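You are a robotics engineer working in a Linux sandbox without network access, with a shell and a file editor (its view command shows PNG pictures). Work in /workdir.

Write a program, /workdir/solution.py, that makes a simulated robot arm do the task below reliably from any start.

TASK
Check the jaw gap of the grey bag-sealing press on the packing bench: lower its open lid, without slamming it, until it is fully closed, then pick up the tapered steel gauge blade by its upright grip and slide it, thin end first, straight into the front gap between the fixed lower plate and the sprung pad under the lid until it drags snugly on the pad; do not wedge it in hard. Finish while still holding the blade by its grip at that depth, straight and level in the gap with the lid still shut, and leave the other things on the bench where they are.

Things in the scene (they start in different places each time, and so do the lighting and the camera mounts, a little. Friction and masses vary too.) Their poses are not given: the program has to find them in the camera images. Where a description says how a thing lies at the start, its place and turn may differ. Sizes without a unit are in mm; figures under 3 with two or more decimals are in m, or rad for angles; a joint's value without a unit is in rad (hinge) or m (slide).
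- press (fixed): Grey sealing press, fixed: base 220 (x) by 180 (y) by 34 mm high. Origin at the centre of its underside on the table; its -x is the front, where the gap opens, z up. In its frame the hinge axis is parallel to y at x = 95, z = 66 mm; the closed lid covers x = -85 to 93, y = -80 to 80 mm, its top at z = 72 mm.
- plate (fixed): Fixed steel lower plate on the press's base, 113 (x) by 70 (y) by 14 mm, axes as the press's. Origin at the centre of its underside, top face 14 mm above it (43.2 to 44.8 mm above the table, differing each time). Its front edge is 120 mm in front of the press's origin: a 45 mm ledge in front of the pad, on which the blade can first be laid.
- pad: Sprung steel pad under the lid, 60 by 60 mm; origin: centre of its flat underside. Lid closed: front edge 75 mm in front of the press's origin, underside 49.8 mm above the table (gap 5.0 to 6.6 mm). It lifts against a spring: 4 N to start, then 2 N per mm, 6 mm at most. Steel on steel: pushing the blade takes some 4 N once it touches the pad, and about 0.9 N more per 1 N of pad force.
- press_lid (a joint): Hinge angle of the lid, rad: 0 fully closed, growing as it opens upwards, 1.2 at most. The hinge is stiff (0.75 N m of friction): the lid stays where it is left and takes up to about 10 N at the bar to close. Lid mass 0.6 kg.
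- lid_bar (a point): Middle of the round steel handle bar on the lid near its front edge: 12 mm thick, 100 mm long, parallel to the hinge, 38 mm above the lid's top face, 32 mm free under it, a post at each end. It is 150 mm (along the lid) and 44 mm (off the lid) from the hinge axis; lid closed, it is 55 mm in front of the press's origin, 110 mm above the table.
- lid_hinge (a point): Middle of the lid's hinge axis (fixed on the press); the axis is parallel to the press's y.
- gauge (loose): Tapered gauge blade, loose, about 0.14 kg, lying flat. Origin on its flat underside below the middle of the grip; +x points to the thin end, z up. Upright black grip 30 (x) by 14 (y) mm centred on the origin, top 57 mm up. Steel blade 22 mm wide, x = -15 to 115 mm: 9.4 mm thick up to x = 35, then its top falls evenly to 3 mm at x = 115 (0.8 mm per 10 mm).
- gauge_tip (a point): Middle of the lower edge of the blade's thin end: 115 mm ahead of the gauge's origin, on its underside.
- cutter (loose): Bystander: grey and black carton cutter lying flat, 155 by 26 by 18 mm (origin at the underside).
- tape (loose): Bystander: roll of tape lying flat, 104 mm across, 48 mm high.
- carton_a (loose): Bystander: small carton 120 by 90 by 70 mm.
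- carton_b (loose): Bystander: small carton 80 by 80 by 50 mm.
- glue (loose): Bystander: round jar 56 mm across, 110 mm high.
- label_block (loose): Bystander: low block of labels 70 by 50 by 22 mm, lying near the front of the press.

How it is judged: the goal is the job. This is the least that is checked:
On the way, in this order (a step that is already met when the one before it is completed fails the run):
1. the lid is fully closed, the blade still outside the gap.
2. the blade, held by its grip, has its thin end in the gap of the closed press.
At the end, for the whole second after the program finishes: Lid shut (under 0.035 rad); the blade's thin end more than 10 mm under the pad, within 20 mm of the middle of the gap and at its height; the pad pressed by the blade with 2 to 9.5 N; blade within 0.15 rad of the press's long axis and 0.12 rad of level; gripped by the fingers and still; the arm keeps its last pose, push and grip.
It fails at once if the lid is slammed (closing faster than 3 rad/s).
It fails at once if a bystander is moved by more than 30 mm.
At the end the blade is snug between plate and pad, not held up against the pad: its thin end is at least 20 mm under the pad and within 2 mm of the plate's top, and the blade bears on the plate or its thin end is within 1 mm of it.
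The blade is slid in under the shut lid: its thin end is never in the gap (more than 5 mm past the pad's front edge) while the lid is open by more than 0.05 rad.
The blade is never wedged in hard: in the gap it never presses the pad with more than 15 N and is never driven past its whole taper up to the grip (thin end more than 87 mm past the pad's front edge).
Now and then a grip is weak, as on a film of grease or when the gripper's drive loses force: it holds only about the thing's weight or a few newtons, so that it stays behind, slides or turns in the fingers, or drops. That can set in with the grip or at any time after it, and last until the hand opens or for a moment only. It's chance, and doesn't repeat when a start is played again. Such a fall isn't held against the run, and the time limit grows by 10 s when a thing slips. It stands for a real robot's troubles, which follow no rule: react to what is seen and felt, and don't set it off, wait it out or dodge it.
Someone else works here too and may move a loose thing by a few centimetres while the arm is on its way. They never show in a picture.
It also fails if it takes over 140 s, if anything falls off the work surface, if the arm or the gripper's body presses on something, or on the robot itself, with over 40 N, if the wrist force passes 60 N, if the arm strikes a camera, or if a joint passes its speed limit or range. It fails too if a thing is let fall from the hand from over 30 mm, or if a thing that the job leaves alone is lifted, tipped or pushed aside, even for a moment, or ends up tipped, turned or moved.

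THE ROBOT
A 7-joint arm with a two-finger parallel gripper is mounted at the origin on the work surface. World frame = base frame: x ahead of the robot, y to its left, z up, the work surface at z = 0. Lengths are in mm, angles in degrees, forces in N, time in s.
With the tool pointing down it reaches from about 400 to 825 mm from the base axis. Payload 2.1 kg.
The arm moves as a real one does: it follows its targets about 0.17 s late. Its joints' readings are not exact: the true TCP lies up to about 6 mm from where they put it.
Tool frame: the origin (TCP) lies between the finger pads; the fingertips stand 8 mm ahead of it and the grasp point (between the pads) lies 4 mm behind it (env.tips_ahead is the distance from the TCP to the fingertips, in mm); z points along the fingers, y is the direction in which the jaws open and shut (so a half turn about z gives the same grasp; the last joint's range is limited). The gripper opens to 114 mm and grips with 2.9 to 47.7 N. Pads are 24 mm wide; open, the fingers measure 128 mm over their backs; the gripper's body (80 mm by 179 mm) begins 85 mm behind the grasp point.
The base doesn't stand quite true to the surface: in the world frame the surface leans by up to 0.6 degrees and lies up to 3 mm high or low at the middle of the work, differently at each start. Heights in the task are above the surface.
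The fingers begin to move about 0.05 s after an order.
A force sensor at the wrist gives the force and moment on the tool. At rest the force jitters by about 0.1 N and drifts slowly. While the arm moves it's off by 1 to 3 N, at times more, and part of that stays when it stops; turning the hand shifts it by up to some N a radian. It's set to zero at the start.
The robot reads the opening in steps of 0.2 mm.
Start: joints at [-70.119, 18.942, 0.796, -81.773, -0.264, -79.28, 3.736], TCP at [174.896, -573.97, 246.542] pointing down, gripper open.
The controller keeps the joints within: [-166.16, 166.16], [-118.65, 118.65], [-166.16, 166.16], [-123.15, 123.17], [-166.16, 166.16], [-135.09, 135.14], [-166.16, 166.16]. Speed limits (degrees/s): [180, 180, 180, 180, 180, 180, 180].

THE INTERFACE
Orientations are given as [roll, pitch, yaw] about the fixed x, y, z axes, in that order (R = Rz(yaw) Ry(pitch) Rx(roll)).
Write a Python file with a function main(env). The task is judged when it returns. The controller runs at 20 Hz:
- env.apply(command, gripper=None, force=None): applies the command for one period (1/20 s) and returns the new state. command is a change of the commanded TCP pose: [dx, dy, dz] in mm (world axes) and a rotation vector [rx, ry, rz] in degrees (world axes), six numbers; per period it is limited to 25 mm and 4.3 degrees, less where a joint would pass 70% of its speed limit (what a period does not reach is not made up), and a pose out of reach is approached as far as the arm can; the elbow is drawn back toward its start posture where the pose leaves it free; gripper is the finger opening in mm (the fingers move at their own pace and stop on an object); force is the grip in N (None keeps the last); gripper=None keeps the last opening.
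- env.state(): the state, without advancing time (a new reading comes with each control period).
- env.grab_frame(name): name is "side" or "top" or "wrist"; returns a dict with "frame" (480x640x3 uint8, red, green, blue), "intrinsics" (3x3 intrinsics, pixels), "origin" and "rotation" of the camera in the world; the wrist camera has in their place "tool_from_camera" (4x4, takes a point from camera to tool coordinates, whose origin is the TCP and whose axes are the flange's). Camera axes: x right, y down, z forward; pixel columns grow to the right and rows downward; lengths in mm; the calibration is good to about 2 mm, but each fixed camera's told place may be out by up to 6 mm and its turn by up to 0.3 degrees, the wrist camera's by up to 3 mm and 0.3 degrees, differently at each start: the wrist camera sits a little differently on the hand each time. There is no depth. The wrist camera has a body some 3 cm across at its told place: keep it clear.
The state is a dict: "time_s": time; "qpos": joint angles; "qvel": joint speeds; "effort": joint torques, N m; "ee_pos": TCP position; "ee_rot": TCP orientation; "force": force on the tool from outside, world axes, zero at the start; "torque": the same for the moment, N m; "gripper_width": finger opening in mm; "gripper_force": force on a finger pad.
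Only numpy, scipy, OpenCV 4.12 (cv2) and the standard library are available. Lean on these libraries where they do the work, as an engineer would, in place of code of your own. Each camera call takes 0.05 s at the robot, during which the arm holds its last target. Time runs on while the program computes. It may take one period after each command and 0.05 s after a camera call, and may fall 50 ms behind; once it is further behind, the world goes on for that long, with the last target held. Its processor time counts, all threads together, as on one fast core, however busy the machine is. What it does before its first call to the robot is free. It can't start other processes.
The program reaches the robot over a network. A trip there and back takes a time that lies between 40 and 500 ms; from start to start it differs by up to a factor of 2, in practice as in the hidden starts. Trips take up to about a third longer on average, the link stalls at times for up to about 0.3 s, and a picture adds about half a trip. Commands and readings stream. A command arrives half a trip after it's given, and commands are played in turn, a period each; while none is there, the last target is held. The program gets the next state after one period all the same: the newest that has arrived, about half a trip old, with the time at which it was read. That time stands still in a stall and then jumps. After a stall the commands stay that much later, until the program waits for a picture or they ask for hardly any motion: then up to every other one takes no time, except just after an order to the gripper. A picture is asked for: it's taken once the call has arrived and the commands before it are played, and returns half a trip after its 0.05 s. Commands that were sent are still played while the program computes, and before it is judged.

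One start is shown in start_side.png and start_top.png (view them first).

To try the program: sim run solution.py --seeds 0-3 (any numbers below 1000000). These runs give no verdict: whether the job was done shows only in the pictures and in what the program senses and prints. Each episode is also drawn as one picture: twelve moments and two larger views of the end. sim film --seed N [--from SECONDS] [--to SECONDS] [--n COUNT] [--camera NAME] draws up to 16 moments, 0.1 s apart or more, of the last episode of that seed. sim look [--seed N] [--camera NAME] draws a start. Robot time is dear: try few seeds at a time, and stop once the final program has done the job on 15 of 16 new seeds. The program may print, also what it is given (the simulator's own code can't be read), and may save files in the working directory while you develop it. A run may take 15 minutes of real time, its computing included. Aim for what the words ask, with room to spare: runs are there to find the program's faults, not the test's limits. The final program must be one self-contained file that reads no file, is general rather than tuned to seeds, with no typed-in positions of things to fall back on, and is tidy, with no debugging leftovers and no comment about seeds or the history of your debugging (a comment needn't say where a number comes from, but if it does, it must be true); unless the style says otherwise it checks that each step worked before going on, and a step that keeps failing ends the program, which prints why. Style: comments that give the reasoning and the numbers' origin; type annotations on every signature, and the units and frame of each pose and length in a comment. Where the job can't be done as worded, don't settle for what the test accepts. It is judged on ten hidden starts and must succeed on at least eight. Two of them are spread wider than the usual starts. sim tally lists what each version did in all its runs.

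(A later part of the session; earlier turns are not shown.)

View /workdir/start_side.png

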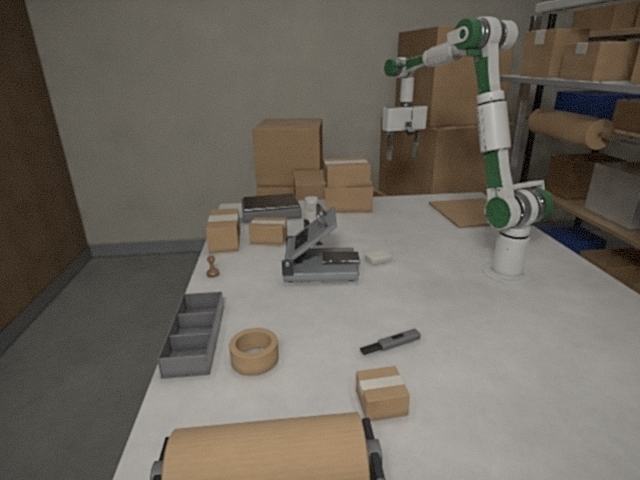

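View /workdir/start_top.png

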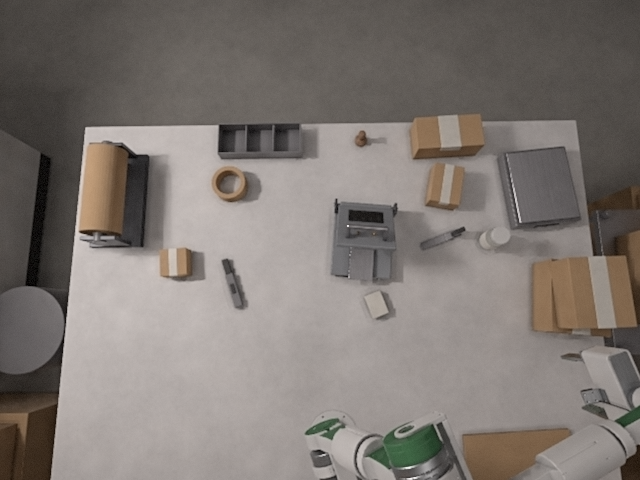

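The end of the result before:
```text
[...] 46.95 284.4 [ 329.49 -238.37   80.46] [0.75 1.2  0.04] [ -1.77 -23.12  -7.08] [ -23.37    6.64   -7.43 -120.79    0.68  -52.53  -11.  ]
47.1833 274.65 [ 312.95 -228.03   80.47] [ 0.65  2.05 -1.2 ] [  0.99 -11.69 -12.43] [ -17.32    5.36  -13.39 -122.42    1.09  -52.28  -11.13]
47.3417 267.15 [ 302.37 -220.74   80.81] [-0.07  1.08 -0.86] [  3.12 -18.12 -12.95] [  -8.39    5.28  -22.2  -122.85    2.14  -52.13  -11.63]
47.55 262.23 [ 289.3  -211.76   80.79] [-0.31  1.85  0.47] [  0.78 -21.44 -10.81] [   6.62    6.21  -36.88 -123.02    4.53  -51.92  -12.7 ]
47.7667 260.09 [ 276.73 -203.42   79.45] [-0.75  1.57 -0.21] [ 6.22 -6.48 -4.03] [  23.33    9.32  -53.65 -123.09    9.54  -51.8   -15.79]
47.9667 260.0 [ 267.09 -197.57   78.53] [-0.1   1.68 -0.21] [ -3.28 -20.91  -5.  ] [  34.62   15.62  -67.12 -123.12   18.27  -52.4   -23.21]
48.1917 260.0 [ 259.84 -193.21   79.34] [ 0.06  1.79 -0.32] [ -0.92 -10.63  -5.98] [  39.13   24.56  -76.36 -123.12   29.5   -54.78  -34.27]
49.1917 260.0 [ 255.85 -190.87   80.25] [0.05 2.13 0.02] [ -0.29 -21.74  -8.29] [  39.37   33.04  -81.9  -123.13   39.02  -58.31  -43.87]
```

```bash
cd /workdir; python3 -c "
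import pickle,cv2,numpy as np
l,p=pickle.load(open('d/e1.pkl','rb'))
im=[q['frame'][...,::-1] for q in p]
z=lambda a,s:cv2.resize(a,None,fx=s,fy=s,interpolation=cv2.INTER_CUBIC)
a=z(im[1][0:220,150:600],4); b=z(im[2][40:340,220:520],3); c=z(im[4][0:300,270:570],3)
cv2.imwrite('m.png',np.vstack([a,np.hstack([b,c])]))
s=[z(pickle.load(open(f'd/s0_{k}.pkl','rb'))['side']['frame'][180:380,200:460,::-1],2.4) for k in range(6)]
cv2.imwrite('m2.png',np.vstack([np.hstack(s[:3]),np.hstack(s[3:])]))
"; (for s in $(seq 30 79); do sim look --seed $s --camera top >/dev/null; done; ls pics | wc -l)
```

View /workdir/m.png

View /workdir/m2.png

```text
90
```

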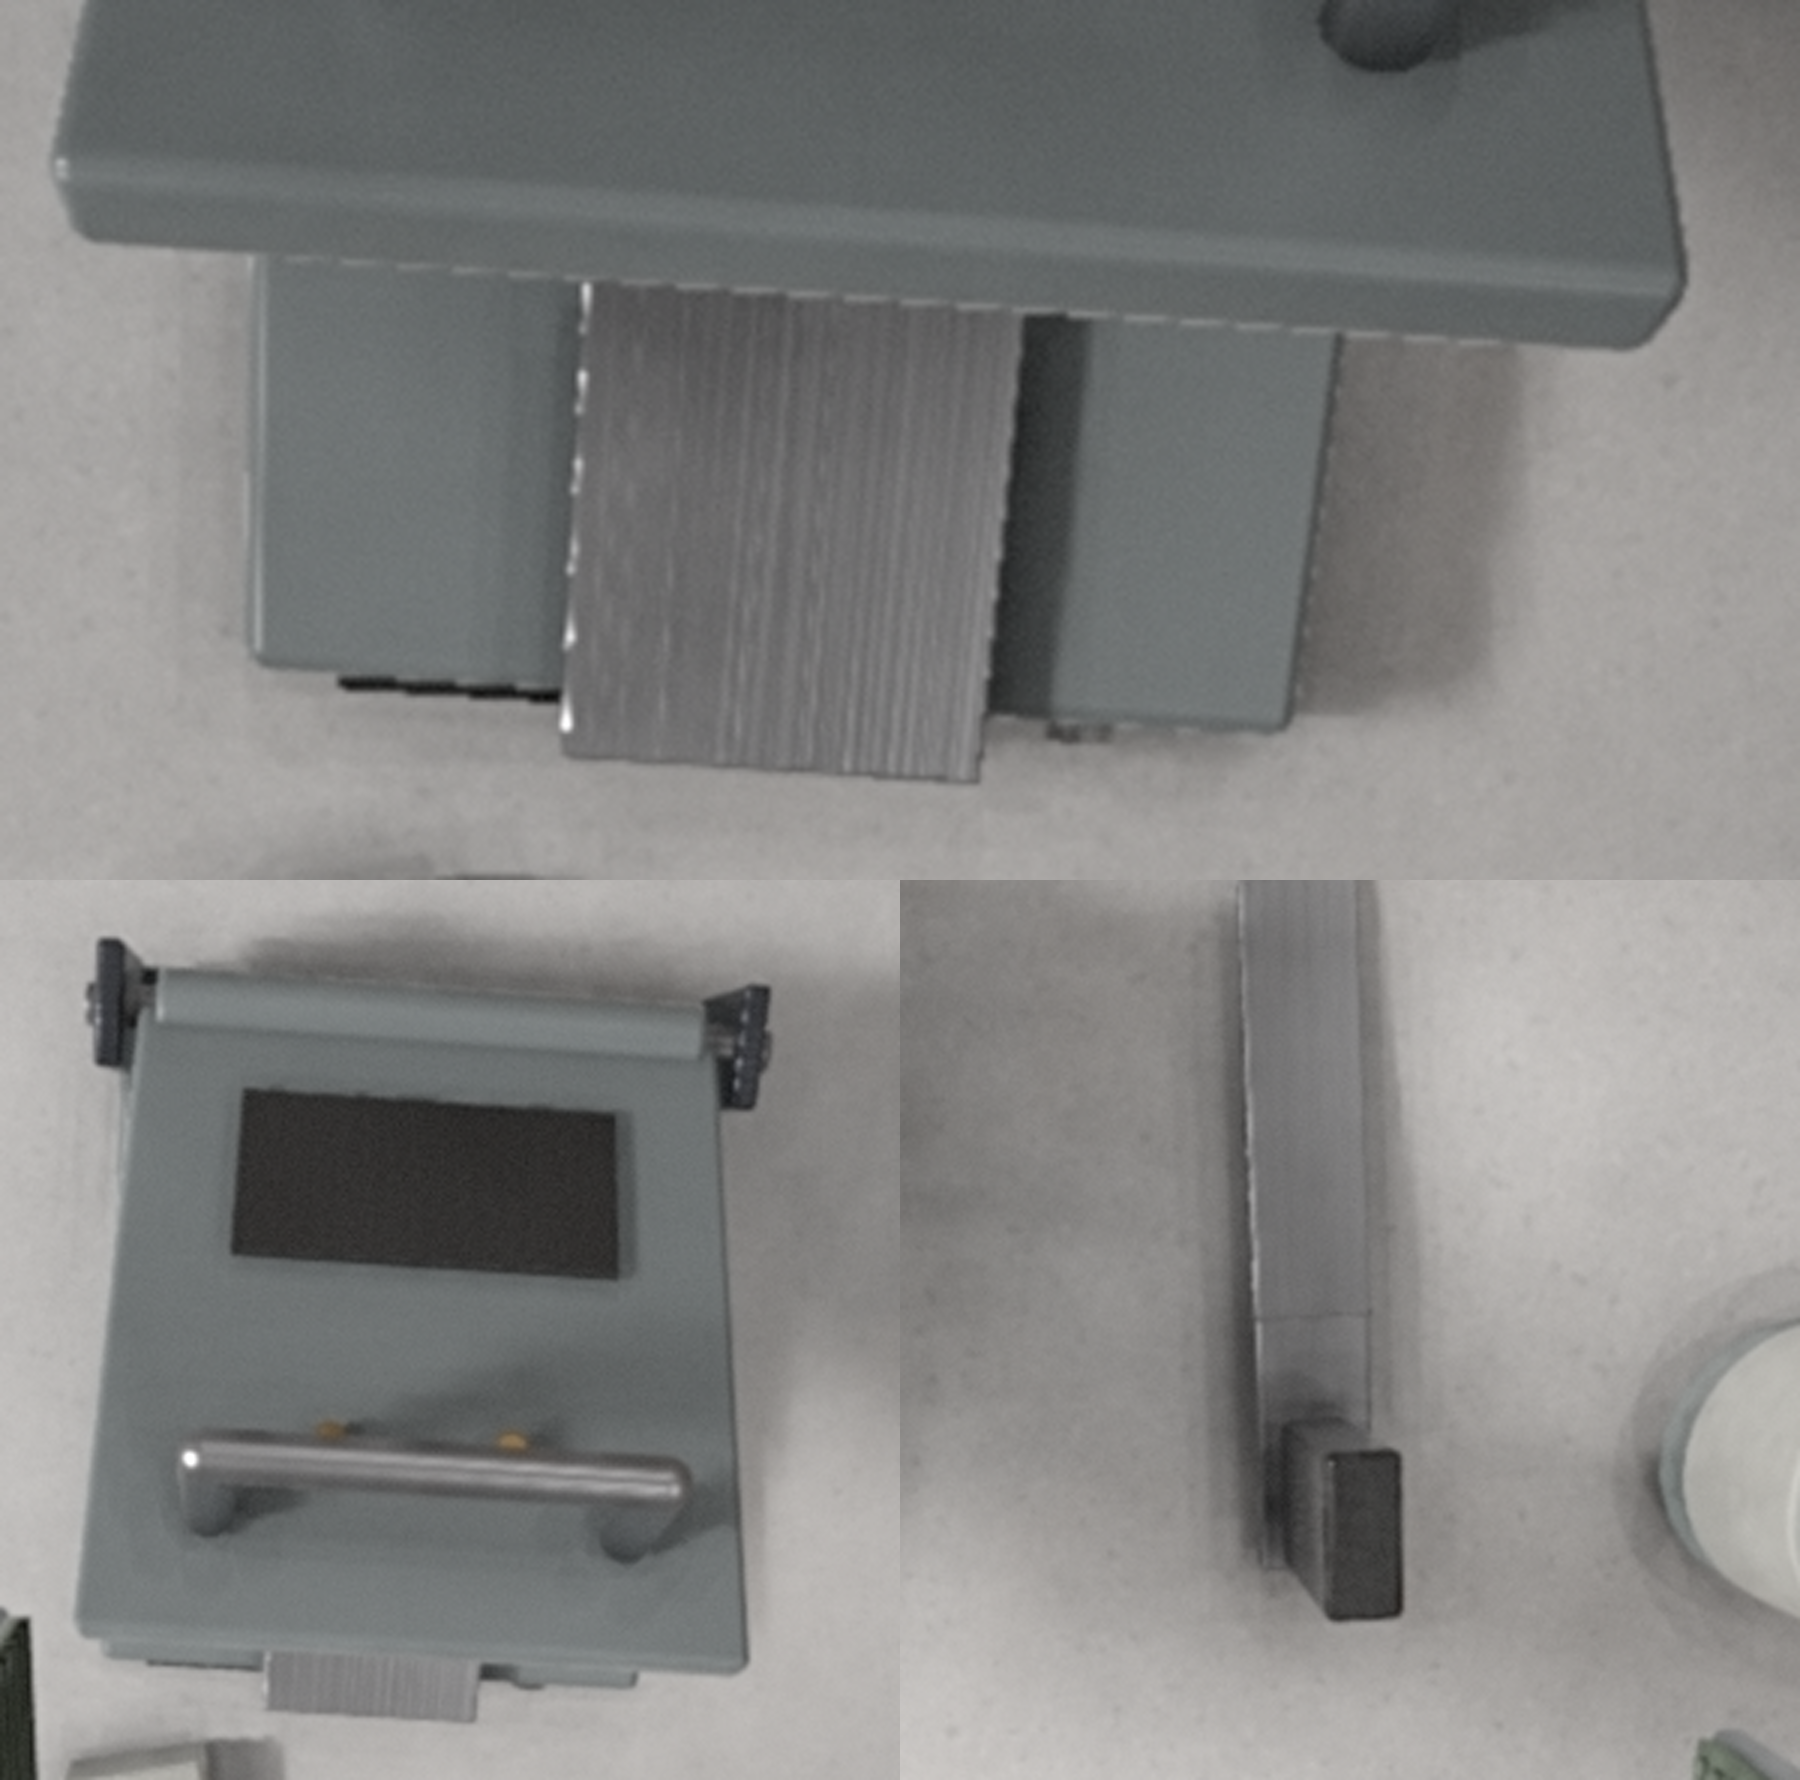

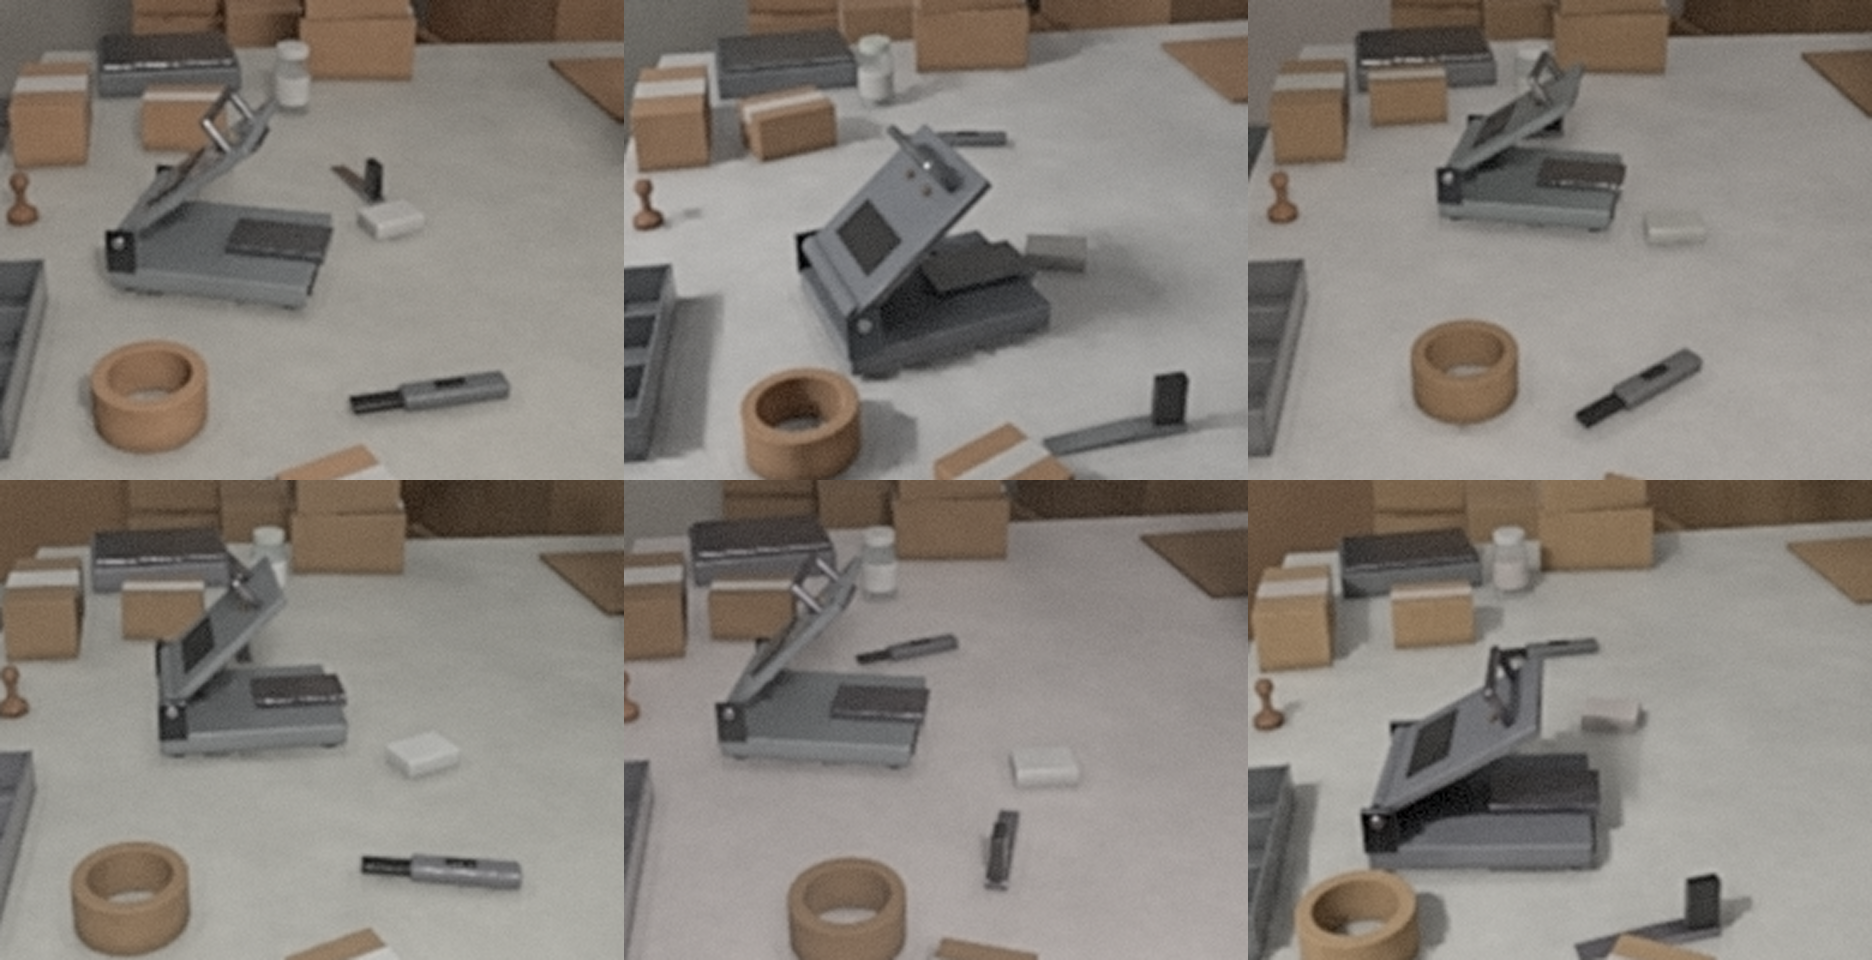

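```bash
cd /workdir; cat > vis.py <<'E'
from __future__ import annotations

from dataclasses import dataclass, field
from typing import Any, Callable, Sequence

import cv2
import numpy as np
from scipy.optimize import least_squares
from scipy.spatial.transform import Rotation

Array = np.ndarray

# ---------------------------------------------------------------------------------------------
# Shapes. Lengths in mm, angles in rad. A pose is a 4x4 matrix from a thing's frame to the world.
# ---------------------------------------------------------------------------------------------

HINGE = np.array([95.0, 0.0, 66.0])  # mm, press frame
BAR = np.array([-150.0, 0.0, 44.0])  # mm, lid frame (origin on the hinge, press axes when shut)
BAR_RADIUS = 6.0  # mm
PLATE_TOP = 44.0  # mm, press frame; the middle of the stated 43.2 to 44.8
PLATE_FRONT = -120.0  # mm, press x
PAD_FRONT = -75.0  # mm, press x, lid shut
TIP = 115.0  # mm, gauge x of the thin end


def pose(position: Sequence[float], yaw: float = 0.0, pitch: float = 0.0, roll: float = 0.0) -> Array:
    """Pose from a position (mm) and fixed-axis angles (rad), both in the parent frame."""
    matrix = np.eye(4)
    matrix[:3, :3] = Rotation.from_euler("xyz", [roll, pitch, yaw]).as_matrix()
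    matrix[:3, 3] = position
    return matrix


def carry(frame: Array, points: Any) -> Array:
    """Points (mm) given in `frame`, expressed in that frame's parent."""
    return np.asarray(points, float) @ frame[:3, :3].T + frame[:3, 3]


def heading(frame: Array) -> float:
    """Direction (rad) of a pose's x axis about the parent's z."""
    return float(np.arctan2(frame[1, 0], frame[0, 0]))


def wrap(angle: float) -> float:
    """The same angle (rad) within -pi to pi."""
    return float((angle + np.pi) % (2 * np.pi) - np.pi)


def block(x: Sequence[float], y: Sequence[float], z: Sequence[float], rounding: float = 0.0) -> Array:
    """Eight corners (mm) of a box, drawn in by its edge rounding: the outline adds that back."""
    spans = [(lo + rounding, max(hi - rounding, lo + rounding + 0.01)) for lo, hi in (x, y, z)]
    return np.array([[a, b, c] for a in spans[0] for b in spans[1] for c in spans[2]])


# Corner numbers of a block's faces (anticlockwise from outside), its edges and their two faces.
FACES = np.array([[0, 1, 3, 2], [4, 6, 7, 5], [0, 4, 5, 1], [2, 3, 7, 6], [0, 2, 6, 4], [1, 5, 7, 3]])
EDGES = np.array([(a, a | bit) for a in range(8) for bit in (1, 2, 4) if not a & bit])
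EDGE_FACES = np.array([[f for f in range(6) if set(edge) <= set(FACES[f])] for edge in EDGES])


@dataclass
class Model:
    """A thing as rounded blocks. Its state is [x, y, z (mm), yaw, pitch, roll, lid (rad)], world."""

    corners: Array  # (blocks, 8, 3), mm, in the thing's frame or, where `on_lid`, the lid's
    rounding: Array  # mm per block
    on_lid: Array
    black: int  # the block that is black

    def placed(self, state: Array) -> Array:
        """World corners (mm) of all blocks."""
        frame = pose(state[:3], *state[3:6])
        corners = carry(frame, self.corners)
        if self.on_lid.any():
            corners[self.on_lid] = carry(frame @ pose(HINGE, pitch=state[6]), self.corners[self.on_lid])
        return corners


def model(parts: Sequence[tuple], black: int, lid_from: int = 99) -> Model:
    """Model from (x span, y span, z span, rounding) rows in mm; rows from `lid_from` ride on the lid."""
    return Model(np.array([block(*part) for part in parts]), np.array([part[3] for part in parts]),
                 np.arange(len(parts)) >= lid_from, black)


PRESS = model([
    ((-110, 110), (-90, 90), (5, 34), 3.0),  # base, on low feet
    ((PLATE_FRONT, -7), (-35, 35), (30, PLATE_TOP), 0.8),  # plate
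    ((-180, -2), (-80, 80), (-6, 6), 2.5),  # lid
    ((-80, -30), (-50, 50), (6, 7), 0.0),  # black panel on the lid
    ((-156, -144), (-56, 56), (38, 50), BAR_RADIUS),  # bar
], black=3, lid_from=2)
GAUGE = model([
    ((-15, 35), (-11, 11), (0, 9.4), 0.3),  # heel of the blade
    ((35, TIP), (-11, 11), (0, 9.4), 0.3),  # taper, thinned below
    ((-15, 15), (-7, 7), (9.4, 57), 1.0),  # grip
], black=2)
GAUGE.corners[1, [5, 7], 2] -= 6.4
CUTTER = model([
    ((0, 110), (-13, 13), (0, 18), 3.0),  # body
    ((-45, 0), (-9, 9), (2, 14), 1.0),  # nose
    ((40, 68), (-6, 6), (18, 20), 0.0),  # slider
], black=1)


# ---------------------------------------------------------------------------------------------
# Seeing: the outline of a model is matched to the edges in a picture.
# ---------------------------------------------------------------------------------------------

@dataclass
class View:
    """A picture with its camera."""

    shade: Array  # log brightness, so that an edge's strength does not depend on the lighting
    intrinsics: Array  # pixels
    camera: Array  # pose of the camera, world
    hand: Array = field(default_factory=lambda: np.zeros((0, 8, 3)))  # blocks that hide things, world mm

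    def project(self, points: Array) -> tuple[Array, Array]:
        """Pixels of world points (mm), and the pixels per mm at each."""
        local = (points - self.camera[:3, 3]) @ self.camera[:3, :3]
        scale = self.intrinsics[0, 0] / np.maximum(local[..., 2], 1.0)
        return local[..., :2] * scale[..., None] + self.intrinsics[:2, 2], scale

    def on_level(self, pixels: Array, height: float) -> Array:
        """World points (mm) at which the pixels' rays meet the level z = height (mm)."""
        flat = (pixels - self.intrinsics[:2, 2]) / self.intrinsics[0, 0]
        rays = np.concatenate([flat, np.ones_like(flat[..., :1])], -1) @ self.camera[:3, :3].T
        return self.camera[:3, 3] + rays * ((height - self.camera[2, 3]) / rays[..., 2:])

    def sample(self, pixels: Array) -> Array:
        """Log brightness at a 2-D array of pixels."""
        return cv2.remap(self.shade, pixels.astype(np.float32), None, cv2.INTER_LINEAR,
                         borderMode=cv2.BORDER_REPLICATE)

    def shrunk(self, factor: float) -> View:
        """The same view with `factor` times as many pixels per mm."""
        intrinsics = self.intrinsics.copy()
        intrinsics[:2] *= factor
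        intrinsics[:2, 2] += (factor - 1) / 2
        shade = cv2.resize(self.shade, None, fx=factor, fy=factor, interpolation=cv2.INTER_AREA)
        return View(shade, intrinsics, self.camera, self.hand)


def shade_of(frame: Array) -> Array:
    """Log brightness of an RGB picture; the offset keeps the noise in black parts from growing."""
    return np.log(cv2.GaussianBlur(frame.astype(np.float32).mean(2), (0, 0), 0.6) + 20.0)


def face_planes(corners: Array) -> tuple[Array, Array]:
    """Outward unit normals and offsets (mm) of the faces of blocks, in the corners' frame."""
    quads = corners[:, FACES]
    normals = np.cross(quads[:, :, 2] - quads[:, :, 0], quads[:, :, 3] - quads[:, :, 1])
    normals /= np.linalg.norm(normals, axis=-1, keepdims=True)
    return normals, (normals * quads[:, :, 0]).sum(-1)


@dataclass
class Outline:
    """Points along the visible outline of a model's blocks."""

    part: Array  # block of each point
    ends: Array  # the two corners it lies between
    along: Array  # its share of the way between them
    normals: Array  # outward unit normal in the picture

    def pixels(self, view: View, thing: Model, corners: Array) -> Array:
        """Where the points are in the picture, for the world corners (mm) of some state."""
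        start, end = corners[self.part, self.ends[:, 0]], corners[self.part, self.ends[:, 1]]
        pixels, scale = view.project(start + (end - start) * self.along[:, None])
        return pixels + self.normals * (thing.rounding[self.part] * scale)[:, None]


def outline(view: View, thing: Model, state: Array, spacing: float) -> Outline:
    """The thing's outline in a view, a point every `spacing` pixels, without what is hidden."""
    corners, eye = thing.placed(state), view.camera[:3, 3]
    normals, offsets = face_planes(np.concatenate([corners, view.hand]))
    eye_side = normals @ eye - offsets
    facing = (eye_side[:len(corners)] > 0)[:, EDGE_FACES]
    part, edge = np.nonzero(facing[..., 0] != facing[..., 1])
    flat = view.project(corners)[0]
    start, run = flat[part, EDGES[edge, 0]], flat[part, EDGES[edge, 1]] - flat[part, EDGES[edge, 0]]
    length = np.linalg.norm(run, axis=1)
    across = run[:, ::-1] * [1, -1] / np.maximum(length, 1e-9)[:, None]
    across *= np.sign(((start - flat[part].mean(1)) * across).sum(1))[:, None]
    count = np.minimum(length / spacing + 0.5, 200).astype(int)
    index = np.repeat(np.arange(len(count)), count)
    along = (np.arange(len(index)) - (np.cumsum(count) - count)[index] + 0.5) / count[index]
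    part, ends, across = part[index], EDGES[edge[index]], across[index]
    points = corners[part, ends[:, 0]] * (1 - along[:, None]) + corners[part, ends[:, 1]] * along[:, None]

    # A point is hidden if the ray from the eye to it passes through another block.
    eye_side = eye_side - np.r_[thing.rounding + 0.4, np.zeros(len(view.hand))][:, None]
    slope = np.einsum("pk,bfk->pbf", points - eye, normals)
    cut = -eye_side / np.where(np.abs(slope) < 1e-9, 1e-9, slope)
    enter, leave = np.where(slope < 0, cut, 0).max(2), np.where(slope >= 0, cut, 1).min(2)
    crossed = enter < np.minimum(leave, 1)
    crossed[np.arange(len(part)), part] = False
    pixels = view.project(points)[0]
    keep = ~crossed.any(1) & ((pixels > 3) & (pixels < np.array(view.shade.shape[::-1]) - 4)).all(1)
    return Outline(part[keep], ends[keep], along[keep], across[keep])


EDGE_STEP = 0.04  # change of log brightness per pixel that counts as half an edge


def edge_maps(view: View) -> Array:
    """For 16 directions, how surely (0 to 1) the picture gets brighter that way near each pixel."""
    gx, gy = (cv2.Sobel(view.shade, cv2.CV_32F, *axis, scale=1 / 8) for axis in ((1, 0), (0, 1)))
    size, angle = cv2.cartToPolar(gx, gy)
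    strength = size ** 2 / (size ** 2 + EDGE_STEP ** 2)
    return np.array([cv2.GaussianBlur(strength * np.maximum(np.cos(angle - np.float32(k * np.pi / 8)), 0) ** 4,
                                      (0, 0), 0.7) for k in range(16)])


def search(view: View, maps: Array, thing: Model, states: Sequence[Array], reach: int) -> tuple[float, Array]:
    """Best score and state, trying each state shifted by up to `reach` pixels either way."""
    pad, size = reach + 8, 2 * reach + 1
    # A black block is darker than what is round it; the others may be darker or brighter.
    both = np.pad(np.concatenate([maps, np.maximum(maps[:8], maps[8:])]), ((0, 0), (pad, pad), (pad, pad)))
    windows = np.lib.stride_tricks.sliding_window_view(both, (size, size), axis=(1, 2))
    best = (0.0, states[0])
    for state in states:
        line = outline(view, thing, state, 2.5)
        if len(line.part) < 15:
            continue
        u, v = (np.rint(line.pixels(view, thing, thing.placed(state))).astype(int) + pad - reach).T
        way = np.rint(np.arctan2(line.normals[:, 1], line.normals[:, 0]) * 8 / np.pi).astype(int)
        score = windows[np.where(line.part == thing.black, way % 16, 16 + way % 8), v, u].mean(0)
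        row, column = np.unravel_index(score.argmax(), score.shape)
        if score[row, column] > best[0]:
            anchor = state[:3] + [0, 0, thing.corners[0, 1, 2]]
            moved = view.on_level(view.project(anchor)[0] + [column - reach, row - reach], anchor[2])
            best = (float(score[row, column]), state + np.r_[moved - anchor, np.zeros(4)])
    return best


def nearest_edges(view: View, thing: Model, line: Outline, pixels: Array, reach: float) -> tuple[Array, Array]:
    """Distance (pixels) along each normal to the likeliest edge within `reach`, and its weight."""
    steps = np.arange(-reach - 1, reach + 1.01, 0.5)
    tangent = line.normals[:, ::-1] * [1, -1]
    rays = pixels[:, None] + steps[:, None] * line.normals[:, None]
    profile = sum(view.sample(rays + side * tangent[:, None]) for side in (-1, 0, 1)) / 3
    slope, steps = profile[:, 2:] - profile[:, :-2], steps[1:-1]
    slope = np.where((line.part == thing.black)[:, None], np.maximum(slope, 0), np.abs(slope))
    left, middle, right, steps = slope[:, :-2], slope[:, 1:-1], slope[:, 2:], steps[1:-1]
    merit = ((middle >= left) & (middle > right)) * middle * np.exp(-(steps / reach) ** 2)
    pick = (np.arange(len(pixels)), merit.argmax(1))
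    left, middle, right = left[pick], middle[pick], right[pick]
    shift = 0.25 * (right - left) / np.maximum(2 * middle - left - right, 1e-6)
    weight = (merit[pick] > 0) * middle ** 2 / (middle ** 2 + (EDGE_STEP / 2) ** 2)
    return steps[pick[1]] + np.clip(shift, -0.25, 0.25), weight


def fit(views: Sequence[View], thing: Model, guess: Array, spread: Array,
        reaches: Sequence[float] = (8, 5, 3, 2)) -> tuple[float, Array]:
    """Draw the outline onto the edges. Returns the share of it that lies on one, and the state.

    `spread` is how far each element of the state may plausibly be from `guess` (mm, rad); 0 fixes it.
    """
    free = spread > 0
    scaled = np.zeros(free.sum())

    def state_of(values: Array) -> Array:
        state = guess.copy()
        state[free] += values * spread[free]
        return state

    def misses(values: Array) -> Array:
        corners = thing.placed(state_of(values))
        return np.concatenate([weight * ((line.pixels(view, thing, corners) - goal) * line.normals).sum(1)
                               for view, line, goal, weight in matches] + [values])

    for reach in reaches:
        matches = []
        for view in views:
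            line = outline(view, thing, state_of(scaled), 4.0)
            if len(line.part) >= 15:
                pixels = line.pixels(view, thing, thing.placed(state_of(scaled)))
                distance, weight = nearest_edges(view, thing, line, pixels, reach)
                matches.append((view, line, pixels + line.normals * distance[:, None], weight))
        if not matches:
            return 0.0, guess
        scaled = least_squares(misses, scaled, loss="cauchy", f_scale=reach / 4, max_nfev=6).x
    weights = np.concatenate([match[3] for match in matches])
    on_edge = np.abs(misses(scaled)[:len(weights)]) < weights
    return float((on_edge * weights).mean()), state_of(scaled)
E
cat > dbg.py <<'E'
from vis import *
import pickle
np.set_printoptions(precision=3,suppress=True,linewidth=200)
def T(p,r):
    m=np.eye(4);m[:3,:3]=Rotation.from_euler('xyz',r,degrees=True).as_matrix();m[:3,3]=p;return m
def handb(t,w):
    return carry(t,[block((-16,16),(w/2-2,w/2+12),(-95,11)),block((-16,16),(-w/2-12,-w/2+2),(-95,11)),block((-42,42),(-95,95),(-160,-86))])
def mk(f):
    if 'tool_from_camera' in f:
        t=T(f['st']['ee_pos'],f['st']['ee_rot'])
        v=View(shade_of(f['frame']),np.array(f['intrinsics']),t@np.array(f['tool_from_camera']),handb(t,f['st']['gripper_width']))
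    else: v=View(shade_of(f['frame']),np.array(f['intrinsics']),T(f['origin'],f['rotation']))
    v.img=f['frame']; return v
def draw(v,items,z=2,sp=4):
    im=cv2.resize(np.ascontiguousarray(v.img[...,::-1]),None,fx=z,fy=z,interpolation=cv2.INTER_CUBIC)
    for k,(m,s) in enumerate(items):
        l=outline(v,m,s,sp)
        for p in l.pixels(v,m,m.placed(s)): cv2.circle(im,tuple(np.rint((p+.5)*z-.5).astype(int).tolist()),1,[(0,0,255),(0,255,0),(255,0,0)][k%3],-1)
    return im
E
cat > t1.py <<'E'
from dbg import *
import time
l,p=pickle.load(open('d/e1.pkl','rb'))
V=[mk(f) for f in p]
top=mk(pickle.load(open('d/s0_2.pkl','rb'))['top'])
t=time.time();maps=edge_maps(top)
sc,s=search(top,maps,PRESS,[np.array([560,-130,0,y,0,0,a]) for y in np.arange(-.7,.71,.07) for a in np.arange(0,1.21,.1)],15);print(sc,s,time.time()-t)
t=time.time();sc,s=fit([top],PRESS,s,np.array([10,10,0,.1,0,0,.2]),(3,2,2));print(sc,s,time.time()-t)
for vs in ([V[0]],[V[1]],[V[2]],V[:3]):
    t=time.time();sc,s2=fit(vs,PRESS,s,np.array([10,10,5,.1,.01,.01,.2]),(12,8,5,3,2));print(sc,s2,time.time()-t)
# black panel corners
px=(np.array([(245,1088),(616,1113),(619,1279),(232,1253)])-[0,880]+.5)/3-.5+[220,40]
L=pose(s2[:3],*s2[3:6])@pose(HINGE,pitch=s2[6]); v=View(V[2].shade,V[2].intrinsics,np.linalg.inv(L)@V[2].camera)
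print(v.on_level(px,7))
ims=[draw(v,[(PRESS,s2)]) for v in V[:4]]
cv2.imwrite('m.png',np.vstack([np.hstack([ims[0][:600,300:1200],ims[1][:600,300:1200]]),np.hstack([ims[2][80:780,300:1200],ims[3][:700,:900]])]))
E
python3 t1.py
```

View /workdir/m.png

```text
0.523760199546814 [ 566.238 -130.802    0.      -0.21     0.       0.       0.7  ] 1.66274094581604
0.8553813099861145 [ 566.22  -131.493    0.      -0.245    0.       0.       0.686] 0.05941343307495117
0.408049076795578 [ 552.448 -140.253   -8.676   -0.273    0.001   -0.07     0.76 ] 0.18208575248718262
0.4851013720035553 [ 554.142 -136.688  -13.308   -0.255    0.001    0.008    0.8  ] 0.1926262378692627
0.5691501498222351 [ 566.064 -136.803  -12.384   -0.271   -0.037    0.021    0.633] 0.20145177841186523
0.37132012844085693 [ 555.007 -138.952   -2.091   -0.259    0.001   -0.067    0.738] 0.23026680946350098
[[-34.216  45.776   7.   ]
 [-34.571 -52.213   7.   ]
 [-88.71  -52.534   7.   ]
 [-88.989  42.828   7.   ]]
```

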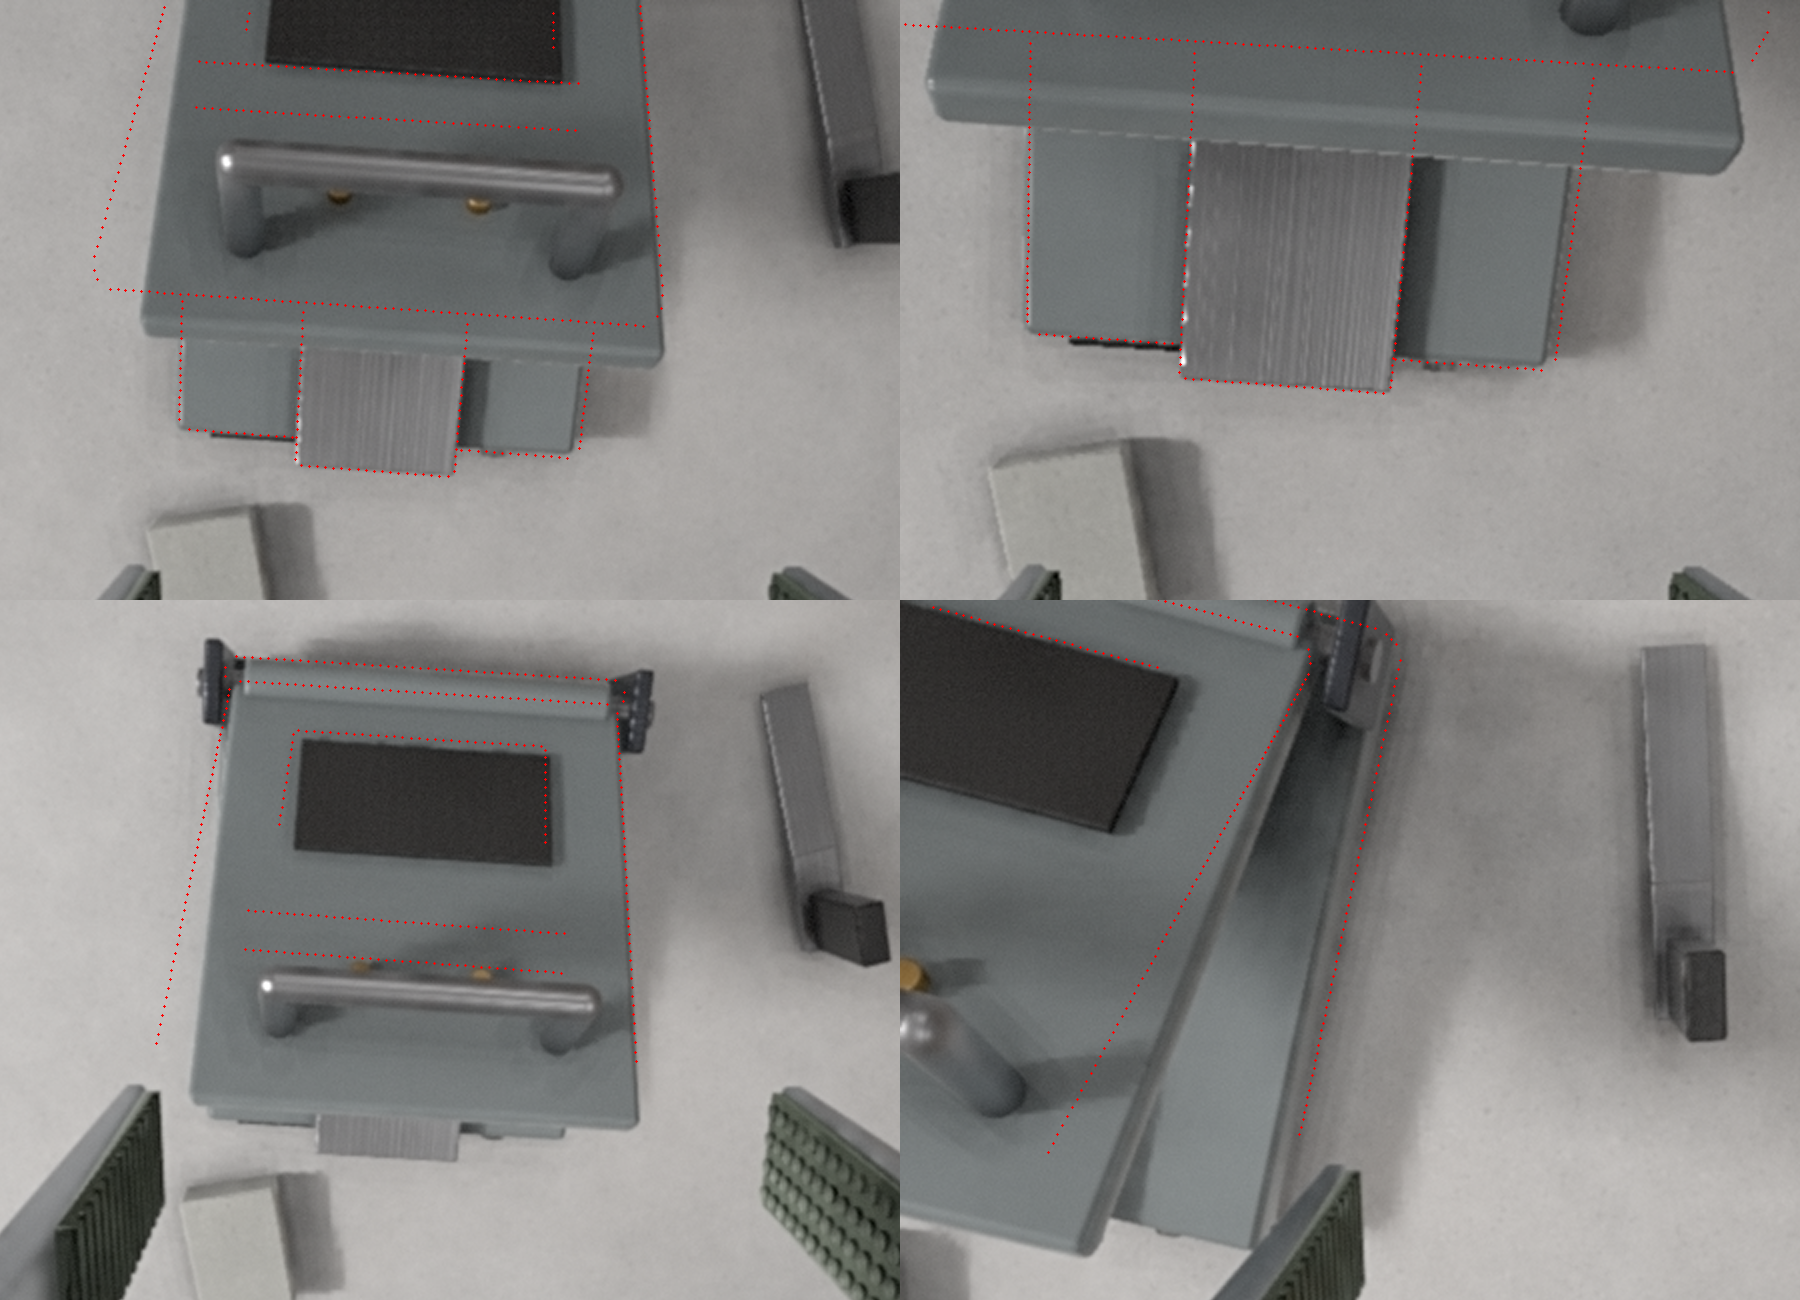

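```bash
cd /workdir; python3 - <<'E'
s=open('vis.py').read()
old=s[s.index("    def misses(values"):]
new='''    def misses(values: Array) -> Array:
        corners = thing.placed(state_of(values))
        return np.concatenate([((line.pixels(view, thing, corners) - goal) * line.normals).sum(1)
                               for view, line, goal, _ in matches])

    for reach in reaches:
        matches = []
        for view in views:
            line = outline(view, thing, state_of(scaled), 4.0)
            if len(line.part) >= 15:
                pixels = line.pixels(view, thing, thing.placed(state_of(scaled)))
                distance, weight = nearest_edges(view, thing, line, pixels, reach)
                matches.append((view, line, pixels + line.normals * distance[:, None], weight))
        if not matches:
            return 0.0, guess
        weights = np.concatenate([match[3] for match in matches])
        # Reweighted Gauss-Newton: stray edges are discounted, the pull toward the guess is not.
        # Neighbouring points share their errors, hence the generous 2 pixels for each.
        miss, slopes = misses(scaled), approx_fprime(scaled, misses, 1e-3).reshape(len(weights), -1)
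        step = np.zeros_like(scaled)
        for _ in range(6):
            trusted = slopes.T * weights / (1 + ((miss + slopes @ step) * 4 / reach) ** 2) / 2.0 ** 2
            step = -np.linalg.solve(trusted @ slopes + np.eye(len(step)), trusted @ miss + scaled)
        scaled = scaled + step
    return float(((np.abs(misses(scaled)) < 1.0) * weights).mean()), state_of(scaled)
'''
s=s.replace(old,new).replace("import least_squares","import approx_fprime").replace("((-80, -30), (-50, 50), (6, 7), 0.0)","((-85, -35), (-50, 50), (7, 7.5), 0.0)")
open('vis.py','w').write(s)
s=open('t1.py').read()
s=s.replace("for vs in","sm=V[2].shrunk(.4);t=time.time();sc,s=search(sm,edge_maps(sm),PRESS,[s+[0,0,0,y,0,0,a] for y in (-.03,0,.03) for a in np.arange(-.15,.16,.03)],8);print(sc,s,time.time()-t)\nfor vs in").replace("(12,8,5,3,2)","(8,5,3,2,2)")
open('t1.py','w').write(s)
E
python3 t1.py
```

View /workdir/m.png

```text
0.5321432948112488 [ 569.362 -131.204    0.      -0.21     0.       0.       0.6  ] 1.578188180923462
0.6943755745887756 [ 571.146 -132.79     0.      -0.236    0.       0.       0.597] 0.016367673873901367
0.6391900181770325 [ 560.059 -140.29     0.      -0.266    0.       0.       0.507] 0.10380220413208008
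0.6467838883399963 [ 556.084 -136.466   -1.83    -0.264    0.005    0.006    0.573] 0.04062318801879883
0.6041812300682068 [ 555.822 -136.33    -3.121   -0.261   -0.008    0.014    0.596] 0.039460182189941406
0.5614029765129089 [ 561.964 -138.445    1.07    -0.263   -0.      -0.003    0.499] 0.0386357307434082
0.5523870587348938 [ 560.961 -137.797   -2.468   -0.26    -0.009    0.002    0.557] 0.11704492568969727
[[-34.038  49.589   7.   ]
 [-34.08  -49.671   7.   ]
 [-82.994 -49.931   7.   ]
 [-82.693  49.683   7.   ]]
```

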